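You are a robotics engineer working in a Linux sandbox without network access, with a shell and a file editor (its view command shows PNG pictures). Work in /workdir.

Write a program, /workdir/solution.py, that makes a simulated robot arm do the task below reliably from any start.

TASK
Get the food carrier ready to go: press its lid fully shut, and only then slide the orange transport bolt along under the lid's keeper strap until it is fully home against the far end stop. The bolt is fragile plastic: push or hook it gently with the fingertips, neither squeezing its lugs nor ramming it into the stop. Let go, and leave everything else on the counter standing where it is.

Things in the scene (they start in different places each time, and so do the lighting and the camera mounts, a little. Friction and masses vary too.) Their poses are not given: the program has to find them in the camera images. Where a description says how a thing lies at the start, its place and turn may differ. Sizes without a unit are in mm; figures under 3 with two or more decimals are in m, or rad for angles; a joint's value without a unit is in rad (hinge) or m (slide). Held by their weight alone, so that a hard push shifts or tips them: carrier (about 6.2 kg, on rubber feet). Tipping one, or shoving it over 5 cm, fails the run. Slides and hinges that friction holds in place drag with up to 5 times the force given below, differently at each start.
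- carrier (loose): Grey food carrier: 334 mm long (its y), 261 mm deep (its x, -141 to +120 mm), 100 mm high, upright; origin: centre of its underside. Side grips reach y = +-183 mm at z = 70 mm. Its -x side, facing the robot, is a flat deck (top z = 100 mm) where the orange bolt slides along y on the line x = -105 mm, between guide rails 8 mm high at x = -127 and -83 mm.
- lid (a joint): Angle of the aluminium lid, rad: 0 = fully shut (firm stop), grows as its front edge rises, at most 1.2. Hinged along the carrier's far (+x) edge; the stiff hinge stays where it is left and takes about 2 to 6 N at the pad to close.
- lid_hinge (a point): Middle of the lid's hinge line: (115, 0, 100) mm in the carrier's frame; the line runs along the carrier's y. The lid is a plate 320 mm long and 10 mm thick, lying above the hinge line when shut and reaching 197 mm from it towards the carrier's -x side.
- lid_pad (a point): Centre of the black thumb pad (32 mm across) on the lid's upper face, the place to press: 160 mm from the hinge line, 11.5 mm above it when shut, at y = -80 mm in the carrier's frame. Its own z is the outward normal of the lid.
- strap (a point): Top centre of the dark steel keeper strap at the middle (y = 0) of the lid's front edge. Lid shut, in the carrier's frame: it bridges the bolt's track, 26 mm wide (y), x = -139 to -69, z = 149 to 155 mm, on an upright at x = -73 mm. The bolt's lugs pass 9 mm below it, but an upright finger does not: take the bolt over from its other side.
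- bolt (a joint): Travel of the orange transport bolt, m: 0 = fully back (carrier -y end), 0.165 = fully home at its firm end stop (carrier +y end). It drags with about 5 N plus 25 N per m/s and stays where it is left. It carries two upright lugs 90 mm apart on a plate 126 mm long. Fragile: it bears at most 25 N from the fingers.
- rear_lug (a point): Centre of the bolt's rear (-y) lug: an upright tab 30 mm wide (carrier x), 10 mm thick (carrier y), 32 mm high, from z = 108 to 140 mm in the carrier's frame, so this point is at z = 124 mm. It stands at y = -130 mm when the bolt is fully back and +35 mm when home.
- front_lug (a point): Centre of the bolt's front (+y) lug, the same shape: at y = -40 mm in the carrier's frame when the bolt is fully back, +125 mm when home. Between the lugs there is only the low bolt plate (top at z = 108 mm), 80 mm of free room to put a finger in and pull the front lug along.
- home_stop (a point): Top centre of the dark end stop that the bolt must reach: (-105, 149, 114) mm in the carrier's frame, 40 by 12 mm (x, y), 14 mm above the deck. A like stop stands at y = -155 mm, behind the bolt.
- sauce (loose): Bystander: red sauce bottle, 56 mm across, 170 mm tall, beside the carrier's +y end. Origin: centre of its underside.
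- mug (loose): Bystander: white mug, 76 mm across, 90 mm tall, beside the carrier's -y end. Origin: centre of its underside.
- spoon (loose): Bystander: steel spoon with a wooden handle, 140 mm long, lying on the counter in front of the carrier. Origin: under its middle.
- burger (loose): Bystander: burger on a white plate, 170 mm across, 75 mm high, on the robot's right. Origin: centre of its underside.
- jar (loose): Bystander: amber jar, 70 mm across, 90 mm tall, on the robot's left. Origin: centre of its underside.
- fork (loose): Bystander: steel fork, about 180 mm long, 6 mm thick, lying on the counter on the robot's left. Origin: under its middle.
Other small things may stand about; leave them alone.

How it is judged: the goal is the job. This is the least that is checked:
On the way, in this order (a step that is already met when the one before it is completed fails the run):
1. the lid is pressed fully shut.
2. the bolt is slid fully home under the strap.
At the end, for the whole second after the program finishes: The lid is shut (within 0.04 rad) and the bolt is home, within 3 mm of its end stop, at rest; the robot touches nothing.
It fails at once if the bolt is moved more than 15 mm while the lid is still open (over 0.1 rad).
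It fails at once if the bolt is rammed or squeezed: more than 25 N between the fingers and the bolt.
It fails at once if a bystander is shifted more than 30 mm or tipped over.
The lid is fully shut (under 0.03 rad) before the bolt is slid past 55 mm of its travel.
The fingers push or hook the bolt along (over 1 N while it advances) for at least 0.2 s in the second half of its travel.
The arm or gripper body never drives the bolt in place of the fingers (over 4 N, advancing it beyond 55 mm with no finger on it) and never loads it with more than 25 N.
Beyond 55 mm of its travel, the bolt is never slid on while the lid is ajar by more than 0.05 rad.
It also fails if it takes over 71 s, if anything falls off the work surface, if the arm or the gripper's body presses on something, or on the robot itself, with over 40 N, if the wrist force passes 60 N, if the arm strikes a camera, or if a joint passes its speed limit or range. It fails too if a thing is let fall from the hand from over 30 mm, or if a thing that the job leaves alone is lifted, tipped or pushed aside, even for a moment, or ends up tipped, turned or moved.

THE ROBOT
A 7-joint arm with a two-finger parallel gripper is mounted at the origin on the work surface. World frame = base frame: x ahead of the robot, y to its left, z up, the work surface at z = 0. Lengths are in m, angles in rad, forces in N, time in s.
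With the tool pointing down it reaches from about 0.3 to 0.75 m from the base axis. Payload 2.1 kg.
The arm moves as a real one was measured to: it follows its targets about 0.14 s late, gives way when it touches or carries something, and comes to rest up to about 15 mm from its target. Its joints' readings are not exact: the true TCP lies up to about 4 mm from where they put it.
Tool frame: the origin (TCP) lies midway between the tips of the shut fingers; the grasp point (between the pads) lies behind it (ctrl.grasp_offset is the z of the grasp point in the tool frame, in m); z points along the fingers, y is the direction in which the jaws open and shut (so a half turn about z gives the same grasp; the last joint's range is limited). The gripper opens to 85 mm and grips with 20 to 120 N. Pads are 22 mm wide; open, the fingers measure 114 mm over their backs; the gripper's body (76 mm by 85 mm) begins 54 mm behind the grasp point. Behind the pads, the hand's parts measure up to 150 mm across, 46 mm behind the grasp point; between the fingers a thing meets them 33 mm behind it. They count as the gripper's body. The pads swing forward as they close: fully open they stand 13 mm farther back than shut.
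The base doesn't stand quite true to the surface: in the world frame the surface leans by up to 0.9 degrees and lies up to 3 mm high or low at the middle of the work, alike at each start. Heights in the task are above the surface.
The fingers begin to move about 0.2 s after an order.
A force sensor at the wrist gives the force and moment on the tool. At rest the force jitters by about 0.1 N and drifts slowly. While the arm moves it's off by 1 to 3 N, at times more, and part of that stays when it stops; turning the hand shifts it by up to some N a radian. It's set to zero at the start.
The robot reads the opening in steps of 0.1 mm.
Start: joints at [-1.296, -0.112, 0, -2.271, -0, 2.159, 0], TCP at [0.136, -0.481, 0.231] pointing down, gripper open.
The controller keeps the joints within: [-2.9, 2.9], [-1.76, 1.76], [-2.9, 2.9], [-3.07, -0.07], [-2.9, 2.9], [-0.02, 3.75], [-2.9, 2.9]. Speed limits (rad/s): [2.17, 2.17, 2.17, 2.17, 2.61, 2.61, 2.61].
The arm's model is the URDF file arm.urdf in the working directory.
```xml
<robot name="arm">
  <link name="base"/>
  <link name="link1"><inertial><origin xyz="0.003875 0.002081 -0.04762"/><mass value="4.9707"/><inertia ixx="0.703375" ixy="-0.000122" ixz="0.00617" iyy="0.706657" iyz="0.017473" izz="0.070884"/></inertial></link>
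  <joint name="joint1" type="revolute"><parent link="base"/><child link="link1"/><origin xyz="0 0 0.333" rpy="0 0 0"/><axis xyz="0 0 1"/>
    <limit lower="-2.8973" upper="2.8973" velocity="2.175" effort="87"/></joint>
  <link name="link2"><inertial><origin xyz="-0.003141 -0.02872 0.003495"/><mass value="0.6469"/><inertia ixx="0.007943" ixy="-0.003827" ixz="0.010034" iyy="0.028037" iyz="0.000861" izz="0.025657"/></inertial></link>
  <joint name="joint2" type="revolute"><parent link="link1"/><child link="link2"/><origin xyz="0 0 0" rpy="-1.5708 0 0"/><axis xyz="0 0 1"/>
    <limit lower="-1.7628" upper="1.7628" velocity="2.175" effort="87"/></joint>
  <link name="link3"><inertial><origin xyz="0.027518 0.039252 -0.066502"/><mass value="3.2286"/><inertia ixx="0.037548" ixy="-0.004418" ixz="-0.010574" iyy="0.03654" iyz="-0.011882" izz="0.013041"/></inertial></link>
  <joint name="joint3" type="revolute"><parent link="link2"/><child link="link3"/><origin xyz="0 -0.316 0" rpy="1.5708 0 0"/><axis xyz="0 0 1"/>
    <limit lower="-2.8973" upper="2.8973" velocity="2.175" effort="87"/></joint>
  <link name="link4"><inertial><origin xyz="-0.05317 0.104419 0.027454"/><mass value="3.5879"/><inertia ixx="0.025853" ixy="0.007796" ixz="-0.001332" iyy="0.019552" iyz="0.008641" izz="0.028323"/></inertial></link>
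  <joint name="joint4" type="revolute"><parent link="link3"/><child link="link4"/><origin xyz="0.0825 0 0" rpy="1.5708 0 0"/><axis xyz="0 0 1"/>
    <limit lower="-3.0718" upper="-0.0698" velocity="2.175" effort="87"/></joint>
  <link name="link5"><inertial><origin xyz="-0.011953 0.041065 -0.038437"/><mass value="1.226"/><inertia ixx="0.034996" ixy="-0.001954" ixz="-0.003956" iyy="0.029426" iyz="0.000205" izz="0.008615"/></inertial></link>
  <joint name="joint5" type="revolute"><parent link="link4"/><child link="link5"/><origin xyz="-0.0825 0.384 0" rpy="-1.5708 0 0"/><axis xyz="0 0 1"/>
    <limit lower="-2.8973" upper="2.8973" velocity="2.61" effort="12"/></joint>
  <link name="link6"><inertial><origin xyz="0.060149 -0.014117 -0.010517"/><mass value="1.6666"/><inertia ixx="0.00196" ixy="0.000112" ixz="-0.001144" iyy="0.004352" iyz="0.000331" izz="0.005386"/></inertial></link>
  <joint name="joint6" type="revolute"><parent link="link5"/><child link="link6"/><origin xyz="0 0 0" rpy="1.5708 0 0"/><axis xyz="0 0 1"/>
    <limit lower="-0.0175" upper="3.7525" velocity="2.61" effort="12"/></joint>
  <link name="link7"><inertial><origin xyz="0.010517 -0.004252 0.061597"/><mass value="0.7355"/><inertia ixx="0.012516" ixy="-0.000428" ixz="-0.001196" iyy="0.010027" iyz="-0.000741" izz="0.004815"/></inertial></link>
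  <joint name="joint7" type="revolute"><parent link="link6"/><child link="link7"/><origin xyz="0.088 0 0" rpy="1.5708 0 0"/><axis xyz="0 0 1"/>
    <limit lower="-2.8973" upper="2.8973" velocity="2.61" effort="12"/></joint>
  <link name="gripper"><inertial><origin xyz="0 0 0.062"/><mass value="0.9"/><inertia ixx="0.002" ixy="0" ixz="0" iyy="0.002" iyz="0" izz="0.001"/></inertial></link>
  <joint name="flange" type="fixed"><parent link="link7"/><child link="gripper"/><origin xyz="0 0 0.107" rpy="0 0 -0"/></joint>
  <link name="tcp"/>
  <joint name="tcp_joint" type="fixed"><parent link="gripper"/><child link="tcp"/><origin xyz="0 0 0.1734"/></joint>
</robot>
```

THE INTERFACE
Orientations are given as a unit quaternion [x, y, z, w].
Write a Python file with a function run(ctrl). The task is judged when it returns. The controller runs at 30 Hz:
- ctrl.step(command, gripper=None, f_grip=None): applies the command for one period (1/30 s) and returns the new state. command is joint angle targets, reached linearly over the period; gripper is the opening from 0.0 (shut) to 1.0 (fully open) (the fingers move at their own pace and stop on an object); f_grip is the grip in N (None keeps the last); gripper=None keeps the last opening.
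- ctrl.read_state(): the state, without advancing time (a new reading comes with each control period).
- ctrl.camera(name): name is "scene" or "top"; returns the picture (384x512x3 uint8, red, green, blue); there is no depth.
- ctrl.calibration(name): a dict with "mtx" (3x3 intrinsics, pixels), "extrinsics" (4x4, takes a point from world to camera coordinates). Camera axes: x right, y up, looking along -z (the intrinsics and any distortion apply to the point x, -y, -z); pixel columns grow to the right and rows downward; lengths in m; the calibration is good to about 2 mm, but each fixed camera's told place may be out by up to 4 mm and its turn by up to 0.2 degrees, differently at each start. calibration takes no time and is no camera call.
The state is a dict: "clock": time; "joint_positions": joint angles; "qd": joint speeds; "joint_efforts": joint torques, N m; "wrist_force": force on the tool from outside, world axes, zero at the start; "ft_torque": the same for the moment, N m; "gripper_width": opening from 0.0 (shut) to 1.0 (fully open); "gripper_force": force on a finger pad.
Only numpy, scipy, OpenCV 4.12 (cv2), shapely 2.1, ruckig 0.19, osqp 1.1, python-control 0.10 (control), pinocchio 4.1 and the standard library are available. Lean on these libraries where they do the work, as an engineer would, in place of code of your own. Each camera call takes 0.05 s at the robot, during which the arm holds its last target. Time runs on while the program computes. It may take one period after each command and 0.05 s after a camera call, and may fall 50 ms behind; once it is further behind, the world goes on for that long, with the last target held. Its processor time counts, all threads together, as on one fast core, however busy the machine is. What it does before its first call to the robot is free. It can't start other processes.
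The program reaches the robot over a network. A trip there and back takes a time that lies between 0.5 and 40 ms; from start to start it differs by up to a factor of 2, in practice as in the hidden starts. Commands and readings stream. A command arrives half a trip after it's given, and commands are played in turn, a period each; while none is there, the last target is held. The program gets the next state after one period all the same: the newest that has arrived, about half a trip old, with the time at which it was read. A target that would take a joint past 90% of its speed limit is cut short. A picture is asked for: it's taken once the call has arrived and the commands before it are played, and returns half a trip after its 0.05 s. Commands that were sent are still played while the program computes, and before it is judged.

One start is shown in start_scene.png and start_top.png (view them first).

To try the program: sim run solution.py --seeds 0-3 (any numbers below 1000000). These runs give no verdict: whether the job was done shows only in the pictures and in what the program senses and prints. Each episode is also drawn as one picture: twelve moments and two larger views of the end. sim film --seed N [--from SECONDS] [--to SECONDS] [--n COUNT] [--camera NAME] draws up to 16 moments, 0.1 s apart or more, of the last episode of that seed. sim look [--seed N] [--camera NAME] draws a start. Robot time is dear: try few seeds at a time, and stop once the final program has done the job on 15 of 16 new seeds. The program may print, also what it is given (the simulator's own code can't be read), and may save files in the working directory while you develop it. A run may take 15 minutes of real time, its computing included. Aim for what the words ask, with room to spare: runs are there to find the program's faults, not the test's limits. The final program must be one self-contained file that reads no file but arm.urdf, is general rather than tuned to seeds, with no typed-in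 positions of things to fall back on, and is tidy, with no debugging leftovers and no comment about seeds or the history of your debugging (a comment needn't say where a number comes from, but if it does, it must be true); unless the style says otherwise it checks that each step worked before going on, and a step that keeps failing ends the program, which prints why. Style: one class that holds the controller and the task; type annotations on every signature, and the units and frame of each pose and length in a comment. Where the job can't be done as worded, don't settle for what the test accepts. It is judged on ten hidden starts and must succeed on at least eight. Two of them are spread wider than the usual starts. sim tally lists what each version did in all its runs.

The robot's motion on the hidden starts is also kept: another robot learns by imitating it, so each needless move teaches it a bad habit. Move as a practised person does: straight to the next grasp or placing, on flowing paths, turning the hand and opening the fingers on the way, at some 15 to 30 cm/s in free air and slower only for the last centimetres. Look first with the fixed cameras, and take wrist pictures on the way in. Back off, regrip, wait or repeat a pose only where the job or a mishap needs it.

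View /workdir/start_scene.png

View /workdir/start_top.png

```bash
cd /workdir; ls -la; sim --help; cat arm.urdf | head -5; python -V; nproc
```

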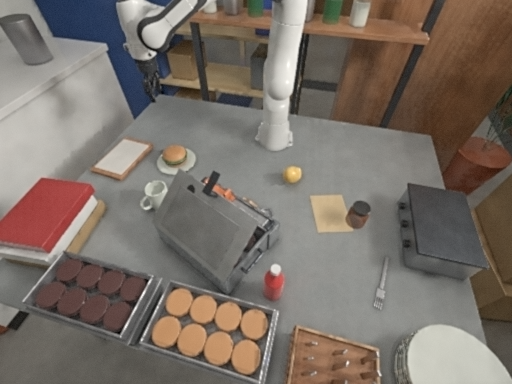

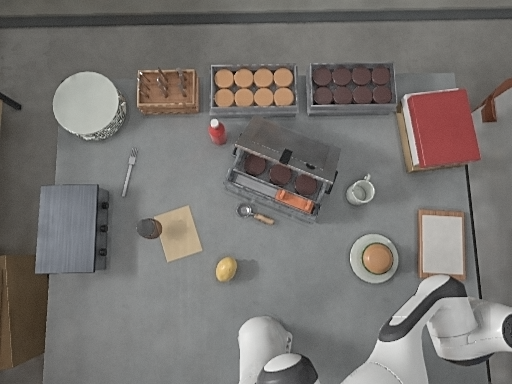

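```text
total 548
drwxr-xr-x  3 agent agent   4096 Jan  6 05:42 .
drwxr-xr-x 23 root  root    4096 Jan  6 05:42 ..
-rw-r--r--  1 agent agent   3563 Jan  1  1970 arm.urdf
drwxr-xr-x  2 agent agent   4096 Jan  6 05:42 pics
-rw-r--r--  1 agent agent 274042 Jan  1  1970 start_scene.png
-rw-r--r--  1 agent agent 268631 Jan  1  1970 start_top.png
usage: sim [-h] {run,look,film,tally} ...

positional arguments:
  {run,look,film,tally}

options:
  -h, --help            show this help message and exit
<robot name="arm">
  <link name="base"/>
  <link name="link1"><inertial><origin xyz="0.003875 0.002081 -0.04762"/><mass value="4.9707"/><inertia ixx="0.703375" ixy="-0.000122" ixz="0.00617" iyy="0.706657" iyz="0.017473" izz="0.070884"/></inertial></link>
  <joint name="joint1" type="revolute"><parent link="base"/><child link="link1"/><origin xyz="0 0 0.333" rpy="0 0 0"/><axis xyz="0 0 1"/>
    <limit lower="-2.8973" upper="2.8973" velocity="2.175" effort="87"/></joint>
Python 3.13.15
4
```

```bash
cd /workdir; for c in run look film tally; do sim $c --help; done; ls pics; python -c "
import cv2
for n in ['top','scene']:
    im=cv2.imread(f'start_{n}.png'); print(im.shape)
im=cv2.imread('start_top.png'); cv2.imwrite('/tmp/a.png',cv2.resize(im[100:240,200:380],None,fx=6,fy=6,interpolation=cv2.INTER_CUBIC))
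im=cv2.imread('start_scene.png'); cv2.imwrite('/tmp/b.png',cv2.resize(im[155:305,130:310],None,fx=6,fy=6,interpolation=cv2.INTER_CUBIC))
"; pip list 2>/dev/null
```

View /tmp/a.png

View /tmp/b.png

```text
usage: sim run [-h] [--seeds SEEDS] [--film] program

positional arguments:
  program

options:
  -h, --help     show this help message and exit
  --seeds SEEDS
  --film
usage: sim look [-h] [--seed SEED] [--camera CAMERA]

options:
  -h, --help       show this help message and exit
  --seed SEED
  --camera CAMERA
usage: sim film [-h] [--seed SEED] [--from START] [--to STOP] [--n N]
                [--camera CAMERA]

options:
  -h, --help       show this help message and exit
  --seed SEED
  --from START
  --to STOP
  --n N
  --camera CAMERA
usage: sim tally [-h] [program]

positional arguments:
  program

options:
  -h, --help  show this help message and exit
(384, 512, 3)
(384, 512, 3)
```

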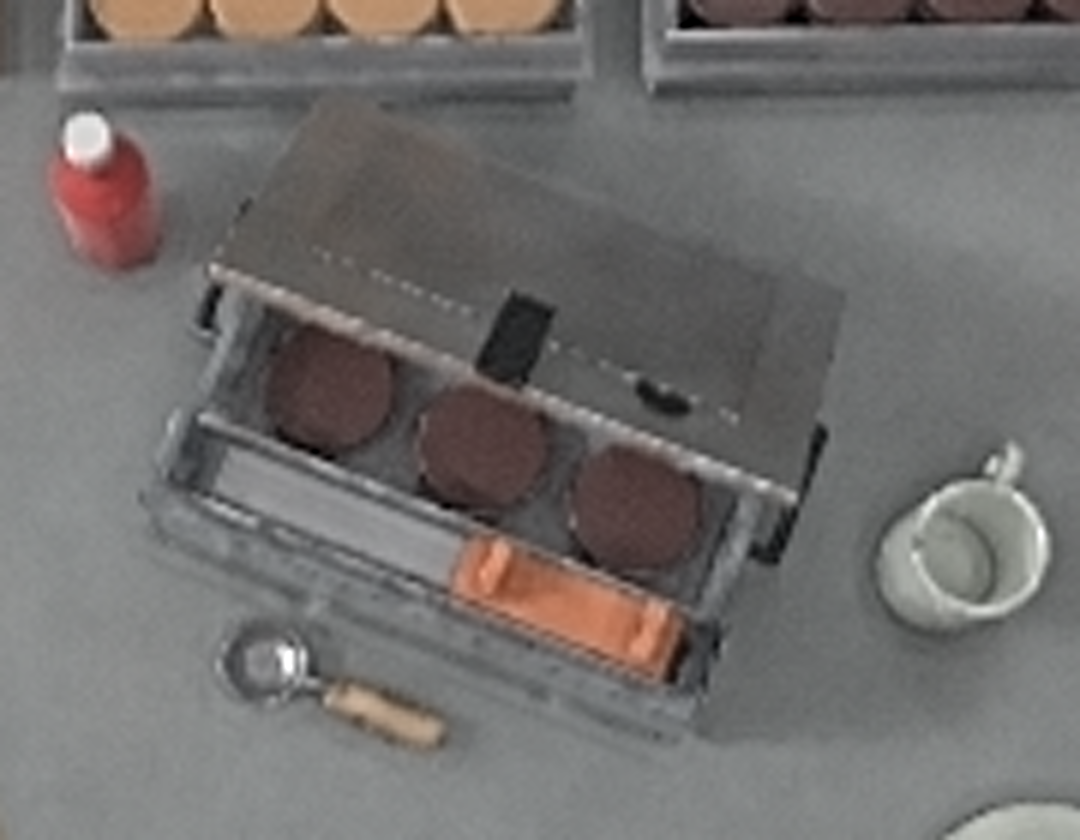

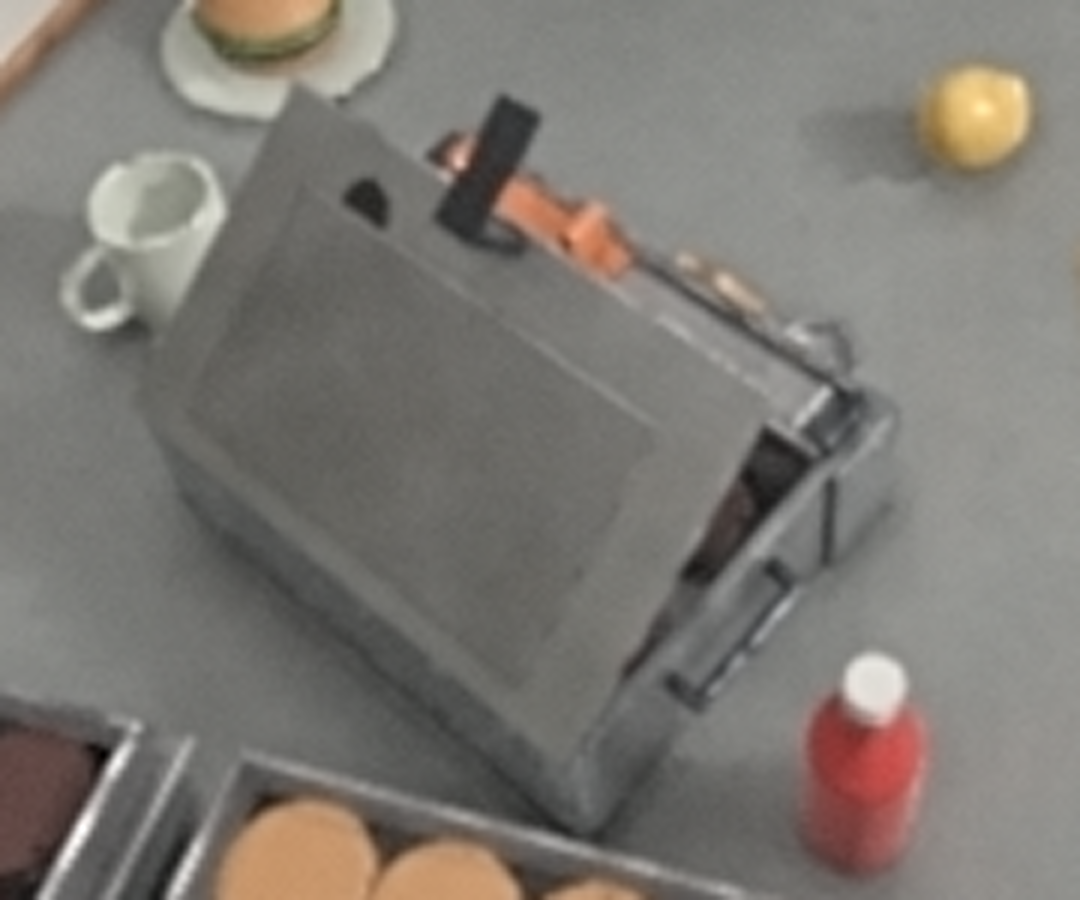

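```bash
cd /workdir; mkdir -p dev data; cat > dev/capture.py <<'E'
import numpy as np, os, time, pickle
def run(ctrl):
    d={n:(ctrl.camera(n),ctrl.calibration(n)) for n in ('top','scene')}
    d['top2']=(ctrl.camera('top'),None)
    d['state']=ctrl.read_state()
    k=int(abs(d['top'][1]['extrinsics'][0][3])*1e7)
    fn=f'/workdir/data/cap_{k}.pkl'
    pickle.dump(d,open(fn,'wb'))
    print(fn, ctrl.grasp_offset)
    np.set_printoptions(precision=4,suppress=True)
    for n in ('top','scene'): print(d[n][1])
    print(d['state'])
E
time sim run dev/capture.py --seeds 0-1; ls data pics; time sim look --seed 2 --camera top
```

```text
seed 0: ran (1.52 s)
  peaks (forces smoothed over 0.04 s; joint_speed as a share of its limit): {'wrist_N': 0.06, 'joint_speed': 0.0}
  printed:
    /workdir/data/cap_68668.pkl -0.0187
    {'mtx': array([[370.8827,   0.    , 260.6087],
           [  0.    , 370.8827, 192.831 ],
           [  0.    ,   0.    ,   1.    ]]), 'extrinsics': array([[-0.0059, -1.    ,  0.0078,  0.0069],
           [ 0.9841, -0.0044,  0.1777, -0.5117],
           [-0.1777,  0.0087,  0.984 , -1.23  ],
           [ 0.    ,  0.    ,  0.    ,  1.    ]])}
    {'mtx': array([[262.1838,   0.    , 254.7916],
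           [  0.    , 262.1838, 188.1643],
           [  0.    ,   0.    ,   1.    ]]), 'extrinsics': array([[-0.2867,  0.958 , -0.0011,  0.117 ],
           [-0.7595, -0.2266,  0.6097,  0.2627],
           [ 0.5839,  0.1756,  0.7926, -1.2827],
           [ 0.    ,  0.    ,  0.    ,  1.    ]])}
    {'clock': 0.2083, 'joint_positions': array([-1.296 , -0.1122,  0.    , -2.271 ,  0.    ,  2.1591,  0.    ]), 'qd': array([-0.0016,  0.0002, -0.0014,  0.0006,  0.0025, -0.0009, -0.0009]), 'joint_efforts': array([ -0.0198, -26.3193,  -0.1455,  22.4289,   0.5825,   2.4548,
            -0.0416]), 'wrist_force': array([-0.034 ,  0.0414,  0.0885]), 'ft_torque': array([-0.0017, -0.0015,  0.0024]), 'gripper_force': 0.0, 'gripper_width': 1.0003747072599531}
seed 1: ran (1.51 s)
  peaks (forces smoothed over 0.04 s; joint_speed as a share of its limit): {'wrist_N': 0.06, 'joint_speed': 0.0}
  printed:
    /workdir/data/cap_270616.pkl -0.0187
    {'mtx': array([[370.8827,   0.    , 260.6087],
           [  0.    , 370.8827, 192.831 ],
           [  0.    ,   0.    ,   1.    ]]), 'extrinsics': array([[-0.0199, -0.9998,  0.0027,  0.0271],
           [ 0.9824, -0.0191,  0.1859, -0.5108],
           [-0.1858,  0.0064,  0.9826, -1.2507],
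           [ 0.    ,  0.    ,  0.    ,  1.    ]])}
    {'mtx': array([[262.1838,   0.    , 254.7916],
           [  0.    , 262.1838, 188.1643],
           [  0.    ,   0.    ,   1.    ]]), 'extrinsics': array([[-0.2293,  0.9733, -0.0005,  0.0796],
           [-0.7607, -0.1789,  0.6239,  0.2637],
           [ 0.6072,  0.1435,  0.7815, -1.2602],
           [ 0.    ,  0.    ,  0.    ,  1.    ]])}
    {'clock': 0.2, 'joint_positions': array([-1.296 , -0.1122,  0.    , -2.271 ,  0.    ,  2.1591, -0.    ]), 'qd': array([ 0.0011,  0.0027,  0.0014, -0.0004, -0.0009,  0.0001, -0.0008]), 'joint_efforts': array([ -0.0426, -26.3191,  -0.1386,  22.4299,   0.5576,   2.4752,
            -0.008 ]), 'wrist_force': array([-0.095 , -0.0584, -0.1436]), 'ft_torque': array([ 0.0024, -0.0057, -0.0054]), 'gripper_force': 0.0, 'gripper_width': 1.0003747072599531}
2 run
data:
cap_270616.pkl
cap_68668.pkl

pics:
picture: /workdir/pics/look_1.png

real	0m2.890s
user	0m0.024s
sys	0m0.000s

real	0m1.682s
user	0m0.027s
sys	0m0.000s
```

```bash
cd /workdir; rm data/*; cat > dev/capture.py <<'E'
import numpy as np, os, time, pickle
def run(ctrl):
    d={n:(ctrl.camera(n),ctrl.calibration(n)) for n in ('top','scene')}
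    k=int(abs(d['top'][1]['extrinsics'][0][3])*1e7)
    fn=f'/workdir/data/cap_{k}.pkl'
    pickle.dump(d,open(fn,'wb'))
    print(fn)
E
sim run dev/capture.py --seeds 0-19 > /tmp/cap.log; python - <<'E'
import re,os,pickle,cv2,numpy as np
t=open('/tmp/cap.log').read()
for s,f in re.findall(r'seed (\d+):.*?(/workdir/data/\S+)',t,re.S): os.rename(f,f'/workdir/data/s{s}.pkl')
for n,(y0,y1,x0,x1) in (('top',(70,270,150,410)),('scene',(120,320,100,360))):
    ims=[pickle.load(open(f'/workdir/data/s{s}.pkl','rb'))[n][0][y0:y1,x0:x1,::-1] for s in range(20)]
    m=np.vstack([np.hstack(ims[i*5:i*5+5]) for i in range(4)])
    cv2.imwrite(f'/tmp/{n}.png',cv2.resize(m,None,fx=1.5,fy=1.5,interpolation=cv2.INTER_CUBIC))
E
tail -3 /tmp/cap.log
```

View /tmp/top.png

View /tmp/scene.png

```text
  printed:
    /workdir/data/cap_27337.pkl
20 run
```

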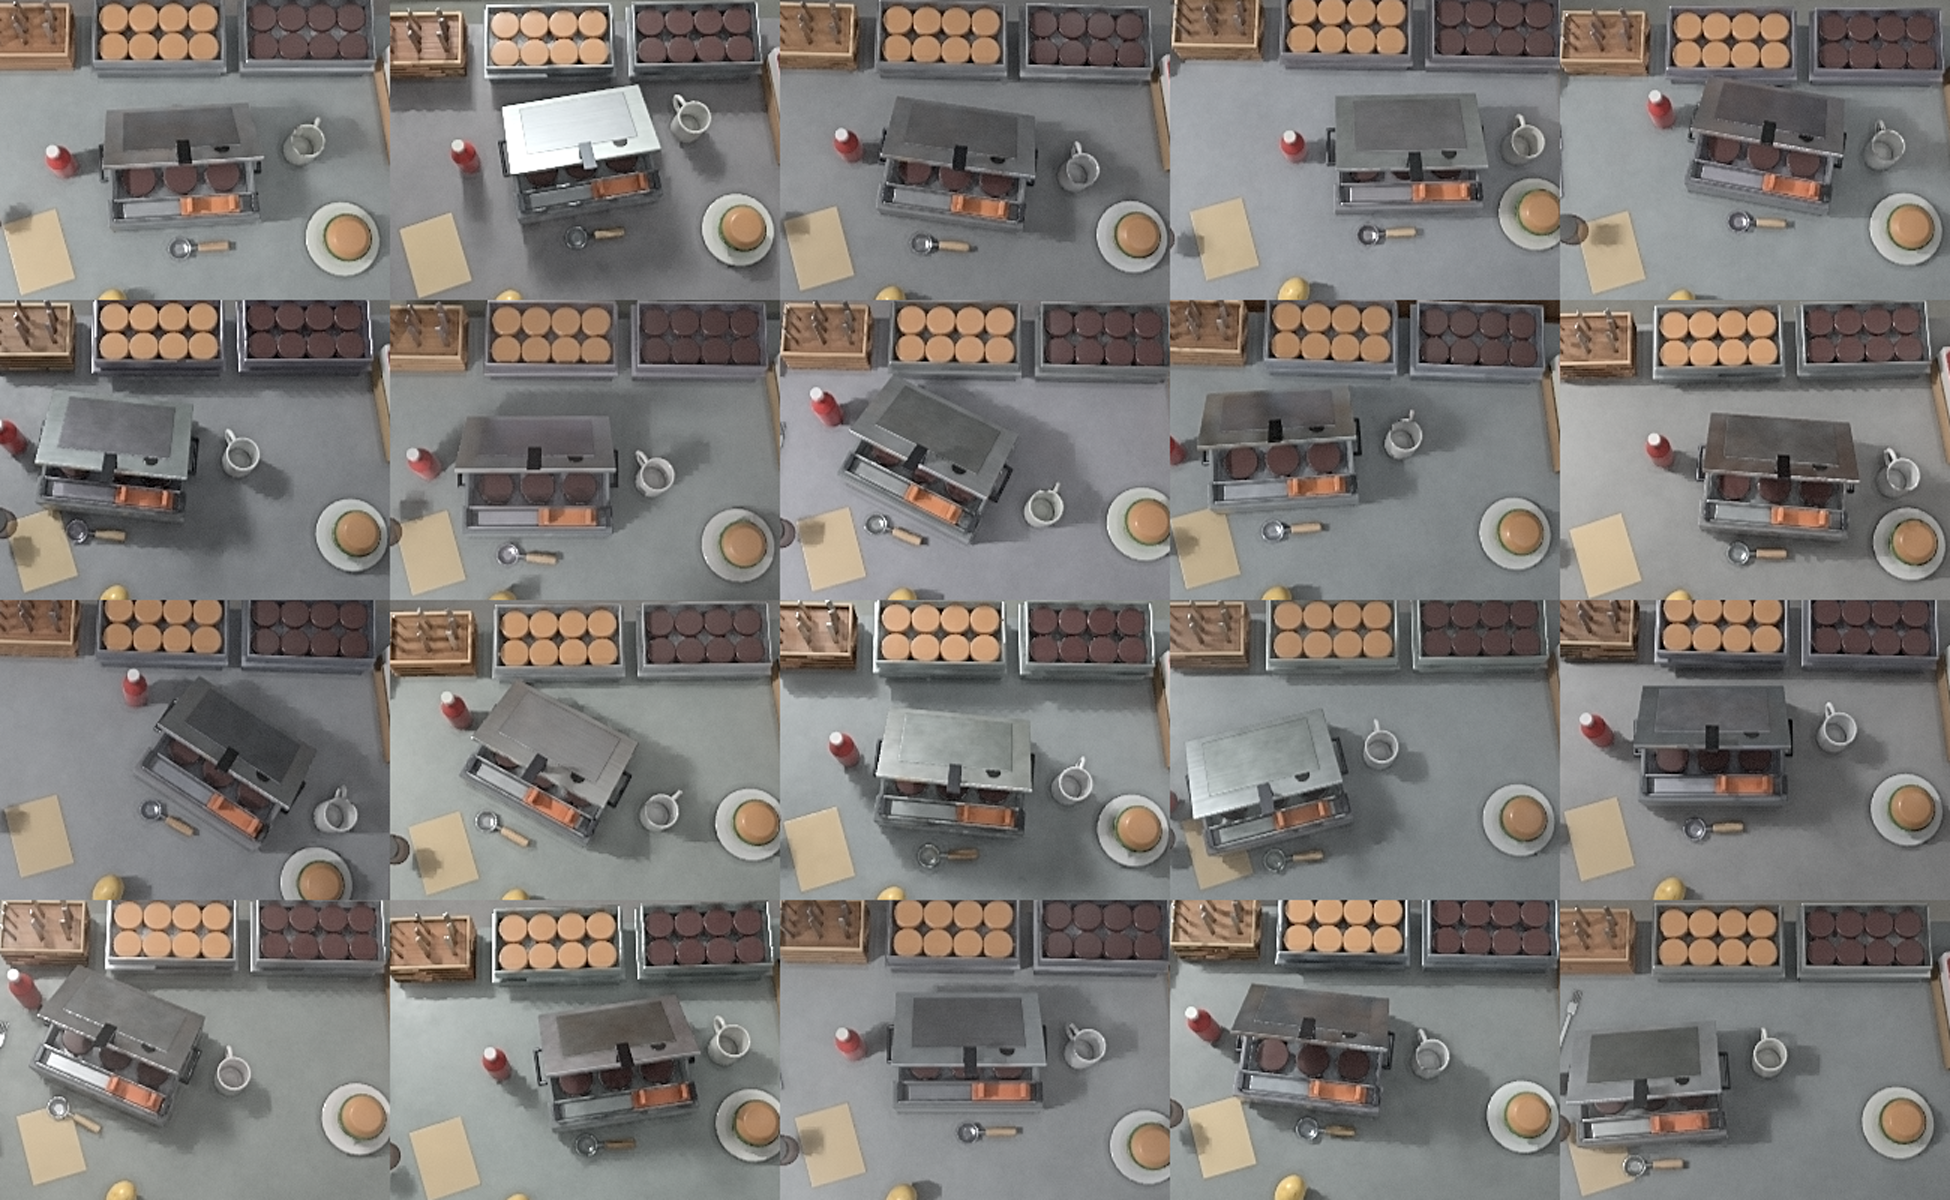

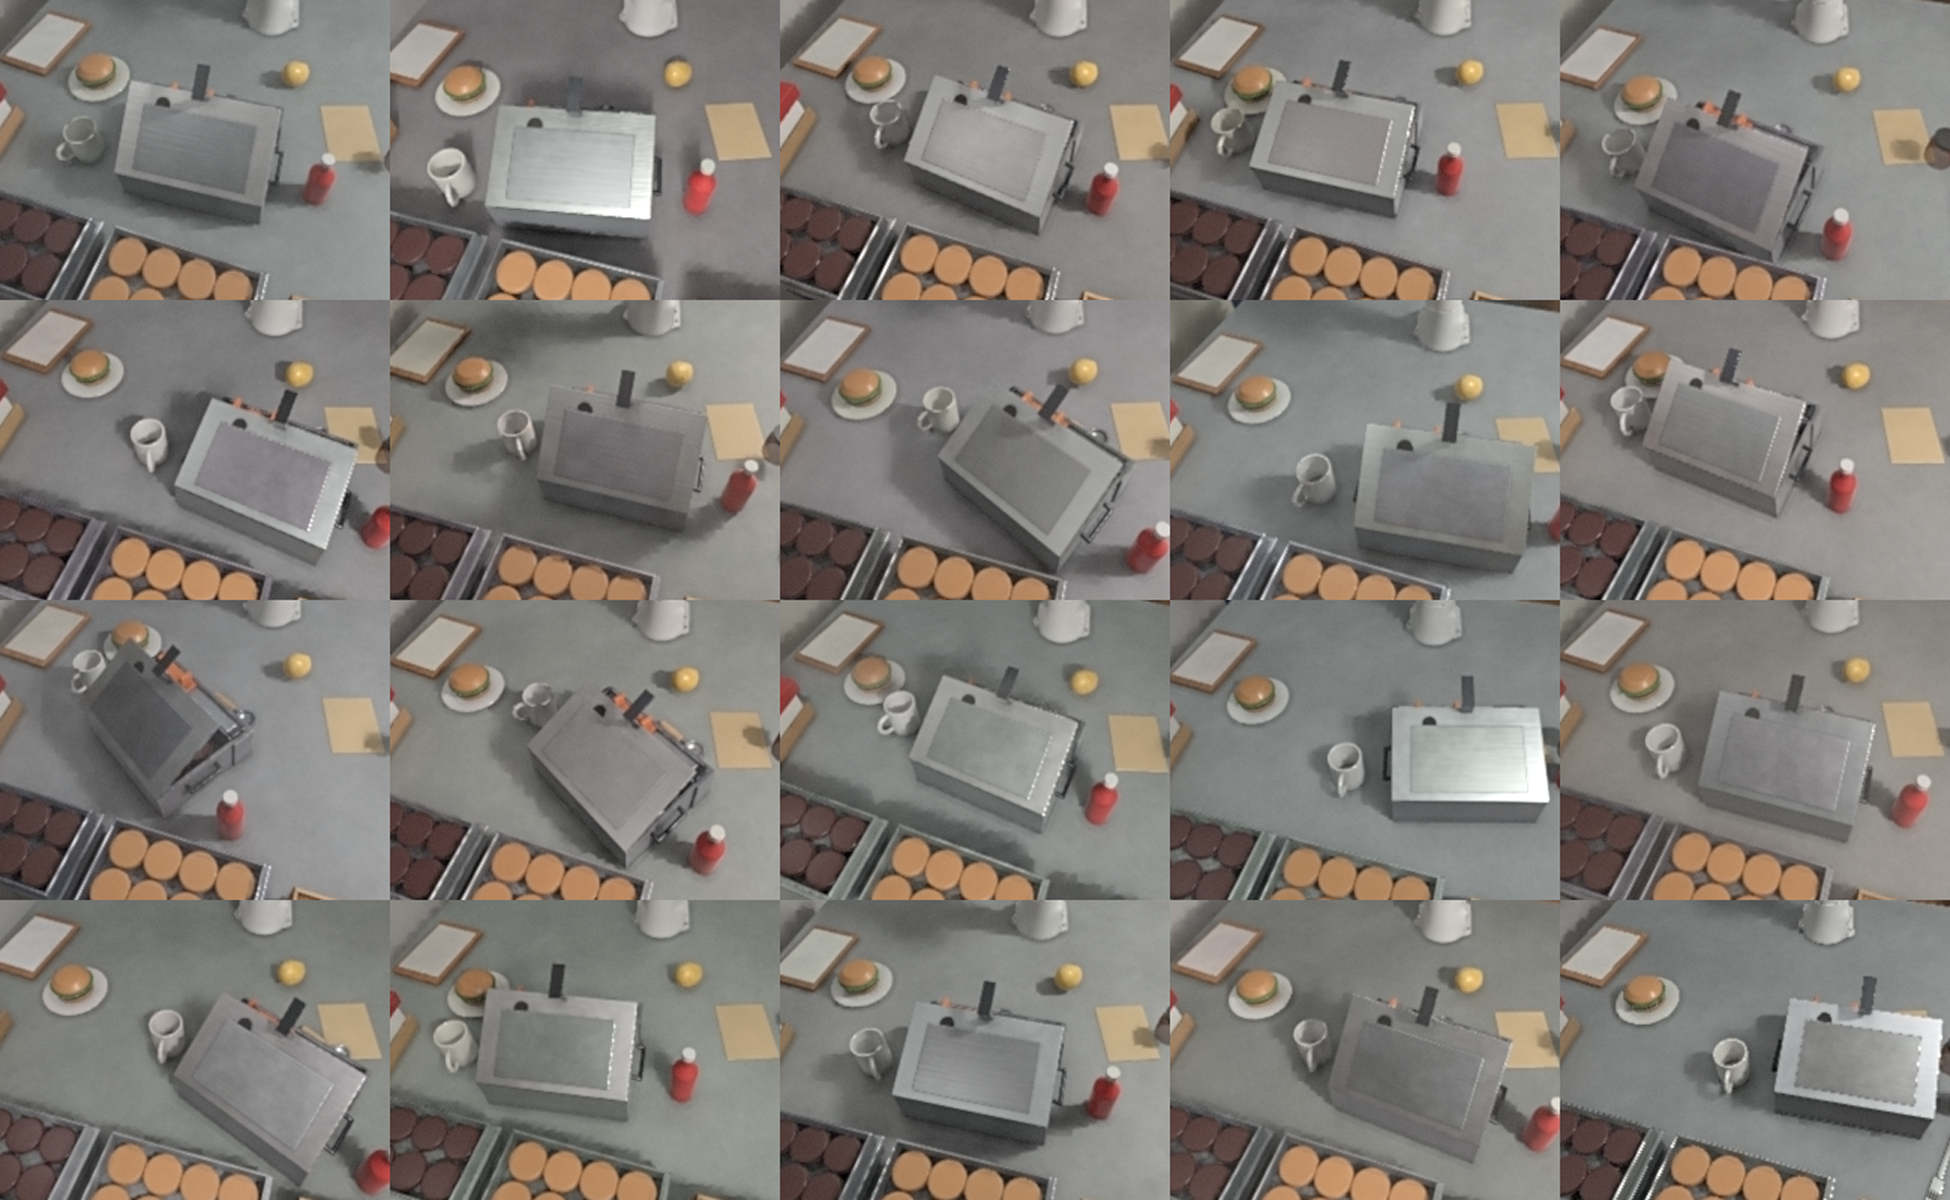

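```bash
cd /workdir; cat > dev/v0.py <<'E'
import pickle,cv2,numpy as np
np.set_printoptions(precision=3,suppress=True,linewidth=200)
out=[]
for s in range(20):
    d=pickle.load(open(f'data/s{s}.pkl','rb'))
    im,c=d['top']; K=c['mtx'];E=c['extrinsics']
    hsv=cv2.cvtColor(im,cv2.COLOR_RGB2HSV)
    m=((hsv[...,0]>=4)&(hsv[...,0]<=14)&(hsv[...,1]>110)&(hsv[...,2]>110)).astype(np.uint8)
    n,lab,st,_=cv2.connectedComponentsWithStats(m)
    Ei=np.linalg.inv(E)
    for i in range(1,n):
        if st[i,4]<150: continue
        v,u=np.nonzero(lab==i)
        r=np.c_[(u-K[0,2])/K[0,0],-(v-K[1,2])/K[1,1],-np.ones(len(u))]@Ei[:3,:3].T
        P=Ei[:3,3]+r*((0.11-Ei[2,3])/r[:,2])[:,None]
        (cx,cy),(w,h),a=cv2.minAreaRect((P[:,:2]*1000).astype(np.float32))
        if 90<max(w,h)<160: print(s,st[i,4],np.array([cx,cy,w,h,a]),np.median(hsv[lab==i],0))
    if s<2: print(Ei[:3,3],np.linalg.inv(d['scene'][1]['extrinsics'])[:3,3])
    if s in (1,5,7,13,18,10):
        t=im[110:250,160:380,::-1]; out.append(cv2.resize(t,None,fx=4,fy=4,interpolation=cv2.INTER_CUBIC))
cv2.imwrite('/tmp/a.png',np.vstack([np.hstack(out[i*2:i*2+2]) for i in range(3)]))
E
python dev/v0.py; python -c "
import cv2; print(cv2.imread('/workdir/pics/look_1.png').shape)"
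```

View /tmp/a.png

```text
0 277 [454.617 -90.309  32.452 117.451   1.853] [ 10. 131. 187.]
[0.285 0.015 1.301] [0.982 0.173 0.857]
1 191 [ 493.03  -113.721   24.729   95.803    9.303] [  9. 129. 138.]
[0.27  0.025 1.324] [0.984 0.15  0.82 ]
2 254 [453.794 -70.237 115.314  31.111  84.713] [ 10.  132.  168.5]
3 253 [ 469.025 -198.736   27.456  115.853    3.371] [ 10. 132. 175.]
4 272 [ 498.382 -120.514  117.023   31.094   79.931] [  8. 132. 179.]
7 266 [453.481  59.073 116.46   30.724  62.066] [ 10. 128. 203.]
8 252 [493.067  40.966  28.508 116.564   6.512] [ 10. 135. 171.]
9 280 [ 428.192 -151.486  116.235   32.156   85.804] [ 10. 131. 180.]
10 220 [ 413.385 -150.874  112.26    26.032   57.52 ] [  9.  127.5 170.5]
11 247 [447.412  38.06  117.041  28.983  61.031] [  9. 133. 183.]
12 243 [429.318 -80.647 112.02   29.84   86.01 ] [ 10. 132. 145.]
14 237 [477.119 -40.119  26.689  99.101   1.377] [  9. 132. 147.]
17 256 [474.698 -86.587  26.457 114.815   1.097] [  8. 127. 174.]
18 227 [460.76   18.424  99.5    31.227  83.126] [ 10. 131. 169.]
19 228 [424.157 100.508  26.504 102.553   4.289] [  8.  125.  173.5]
(384, 512, 3)
```

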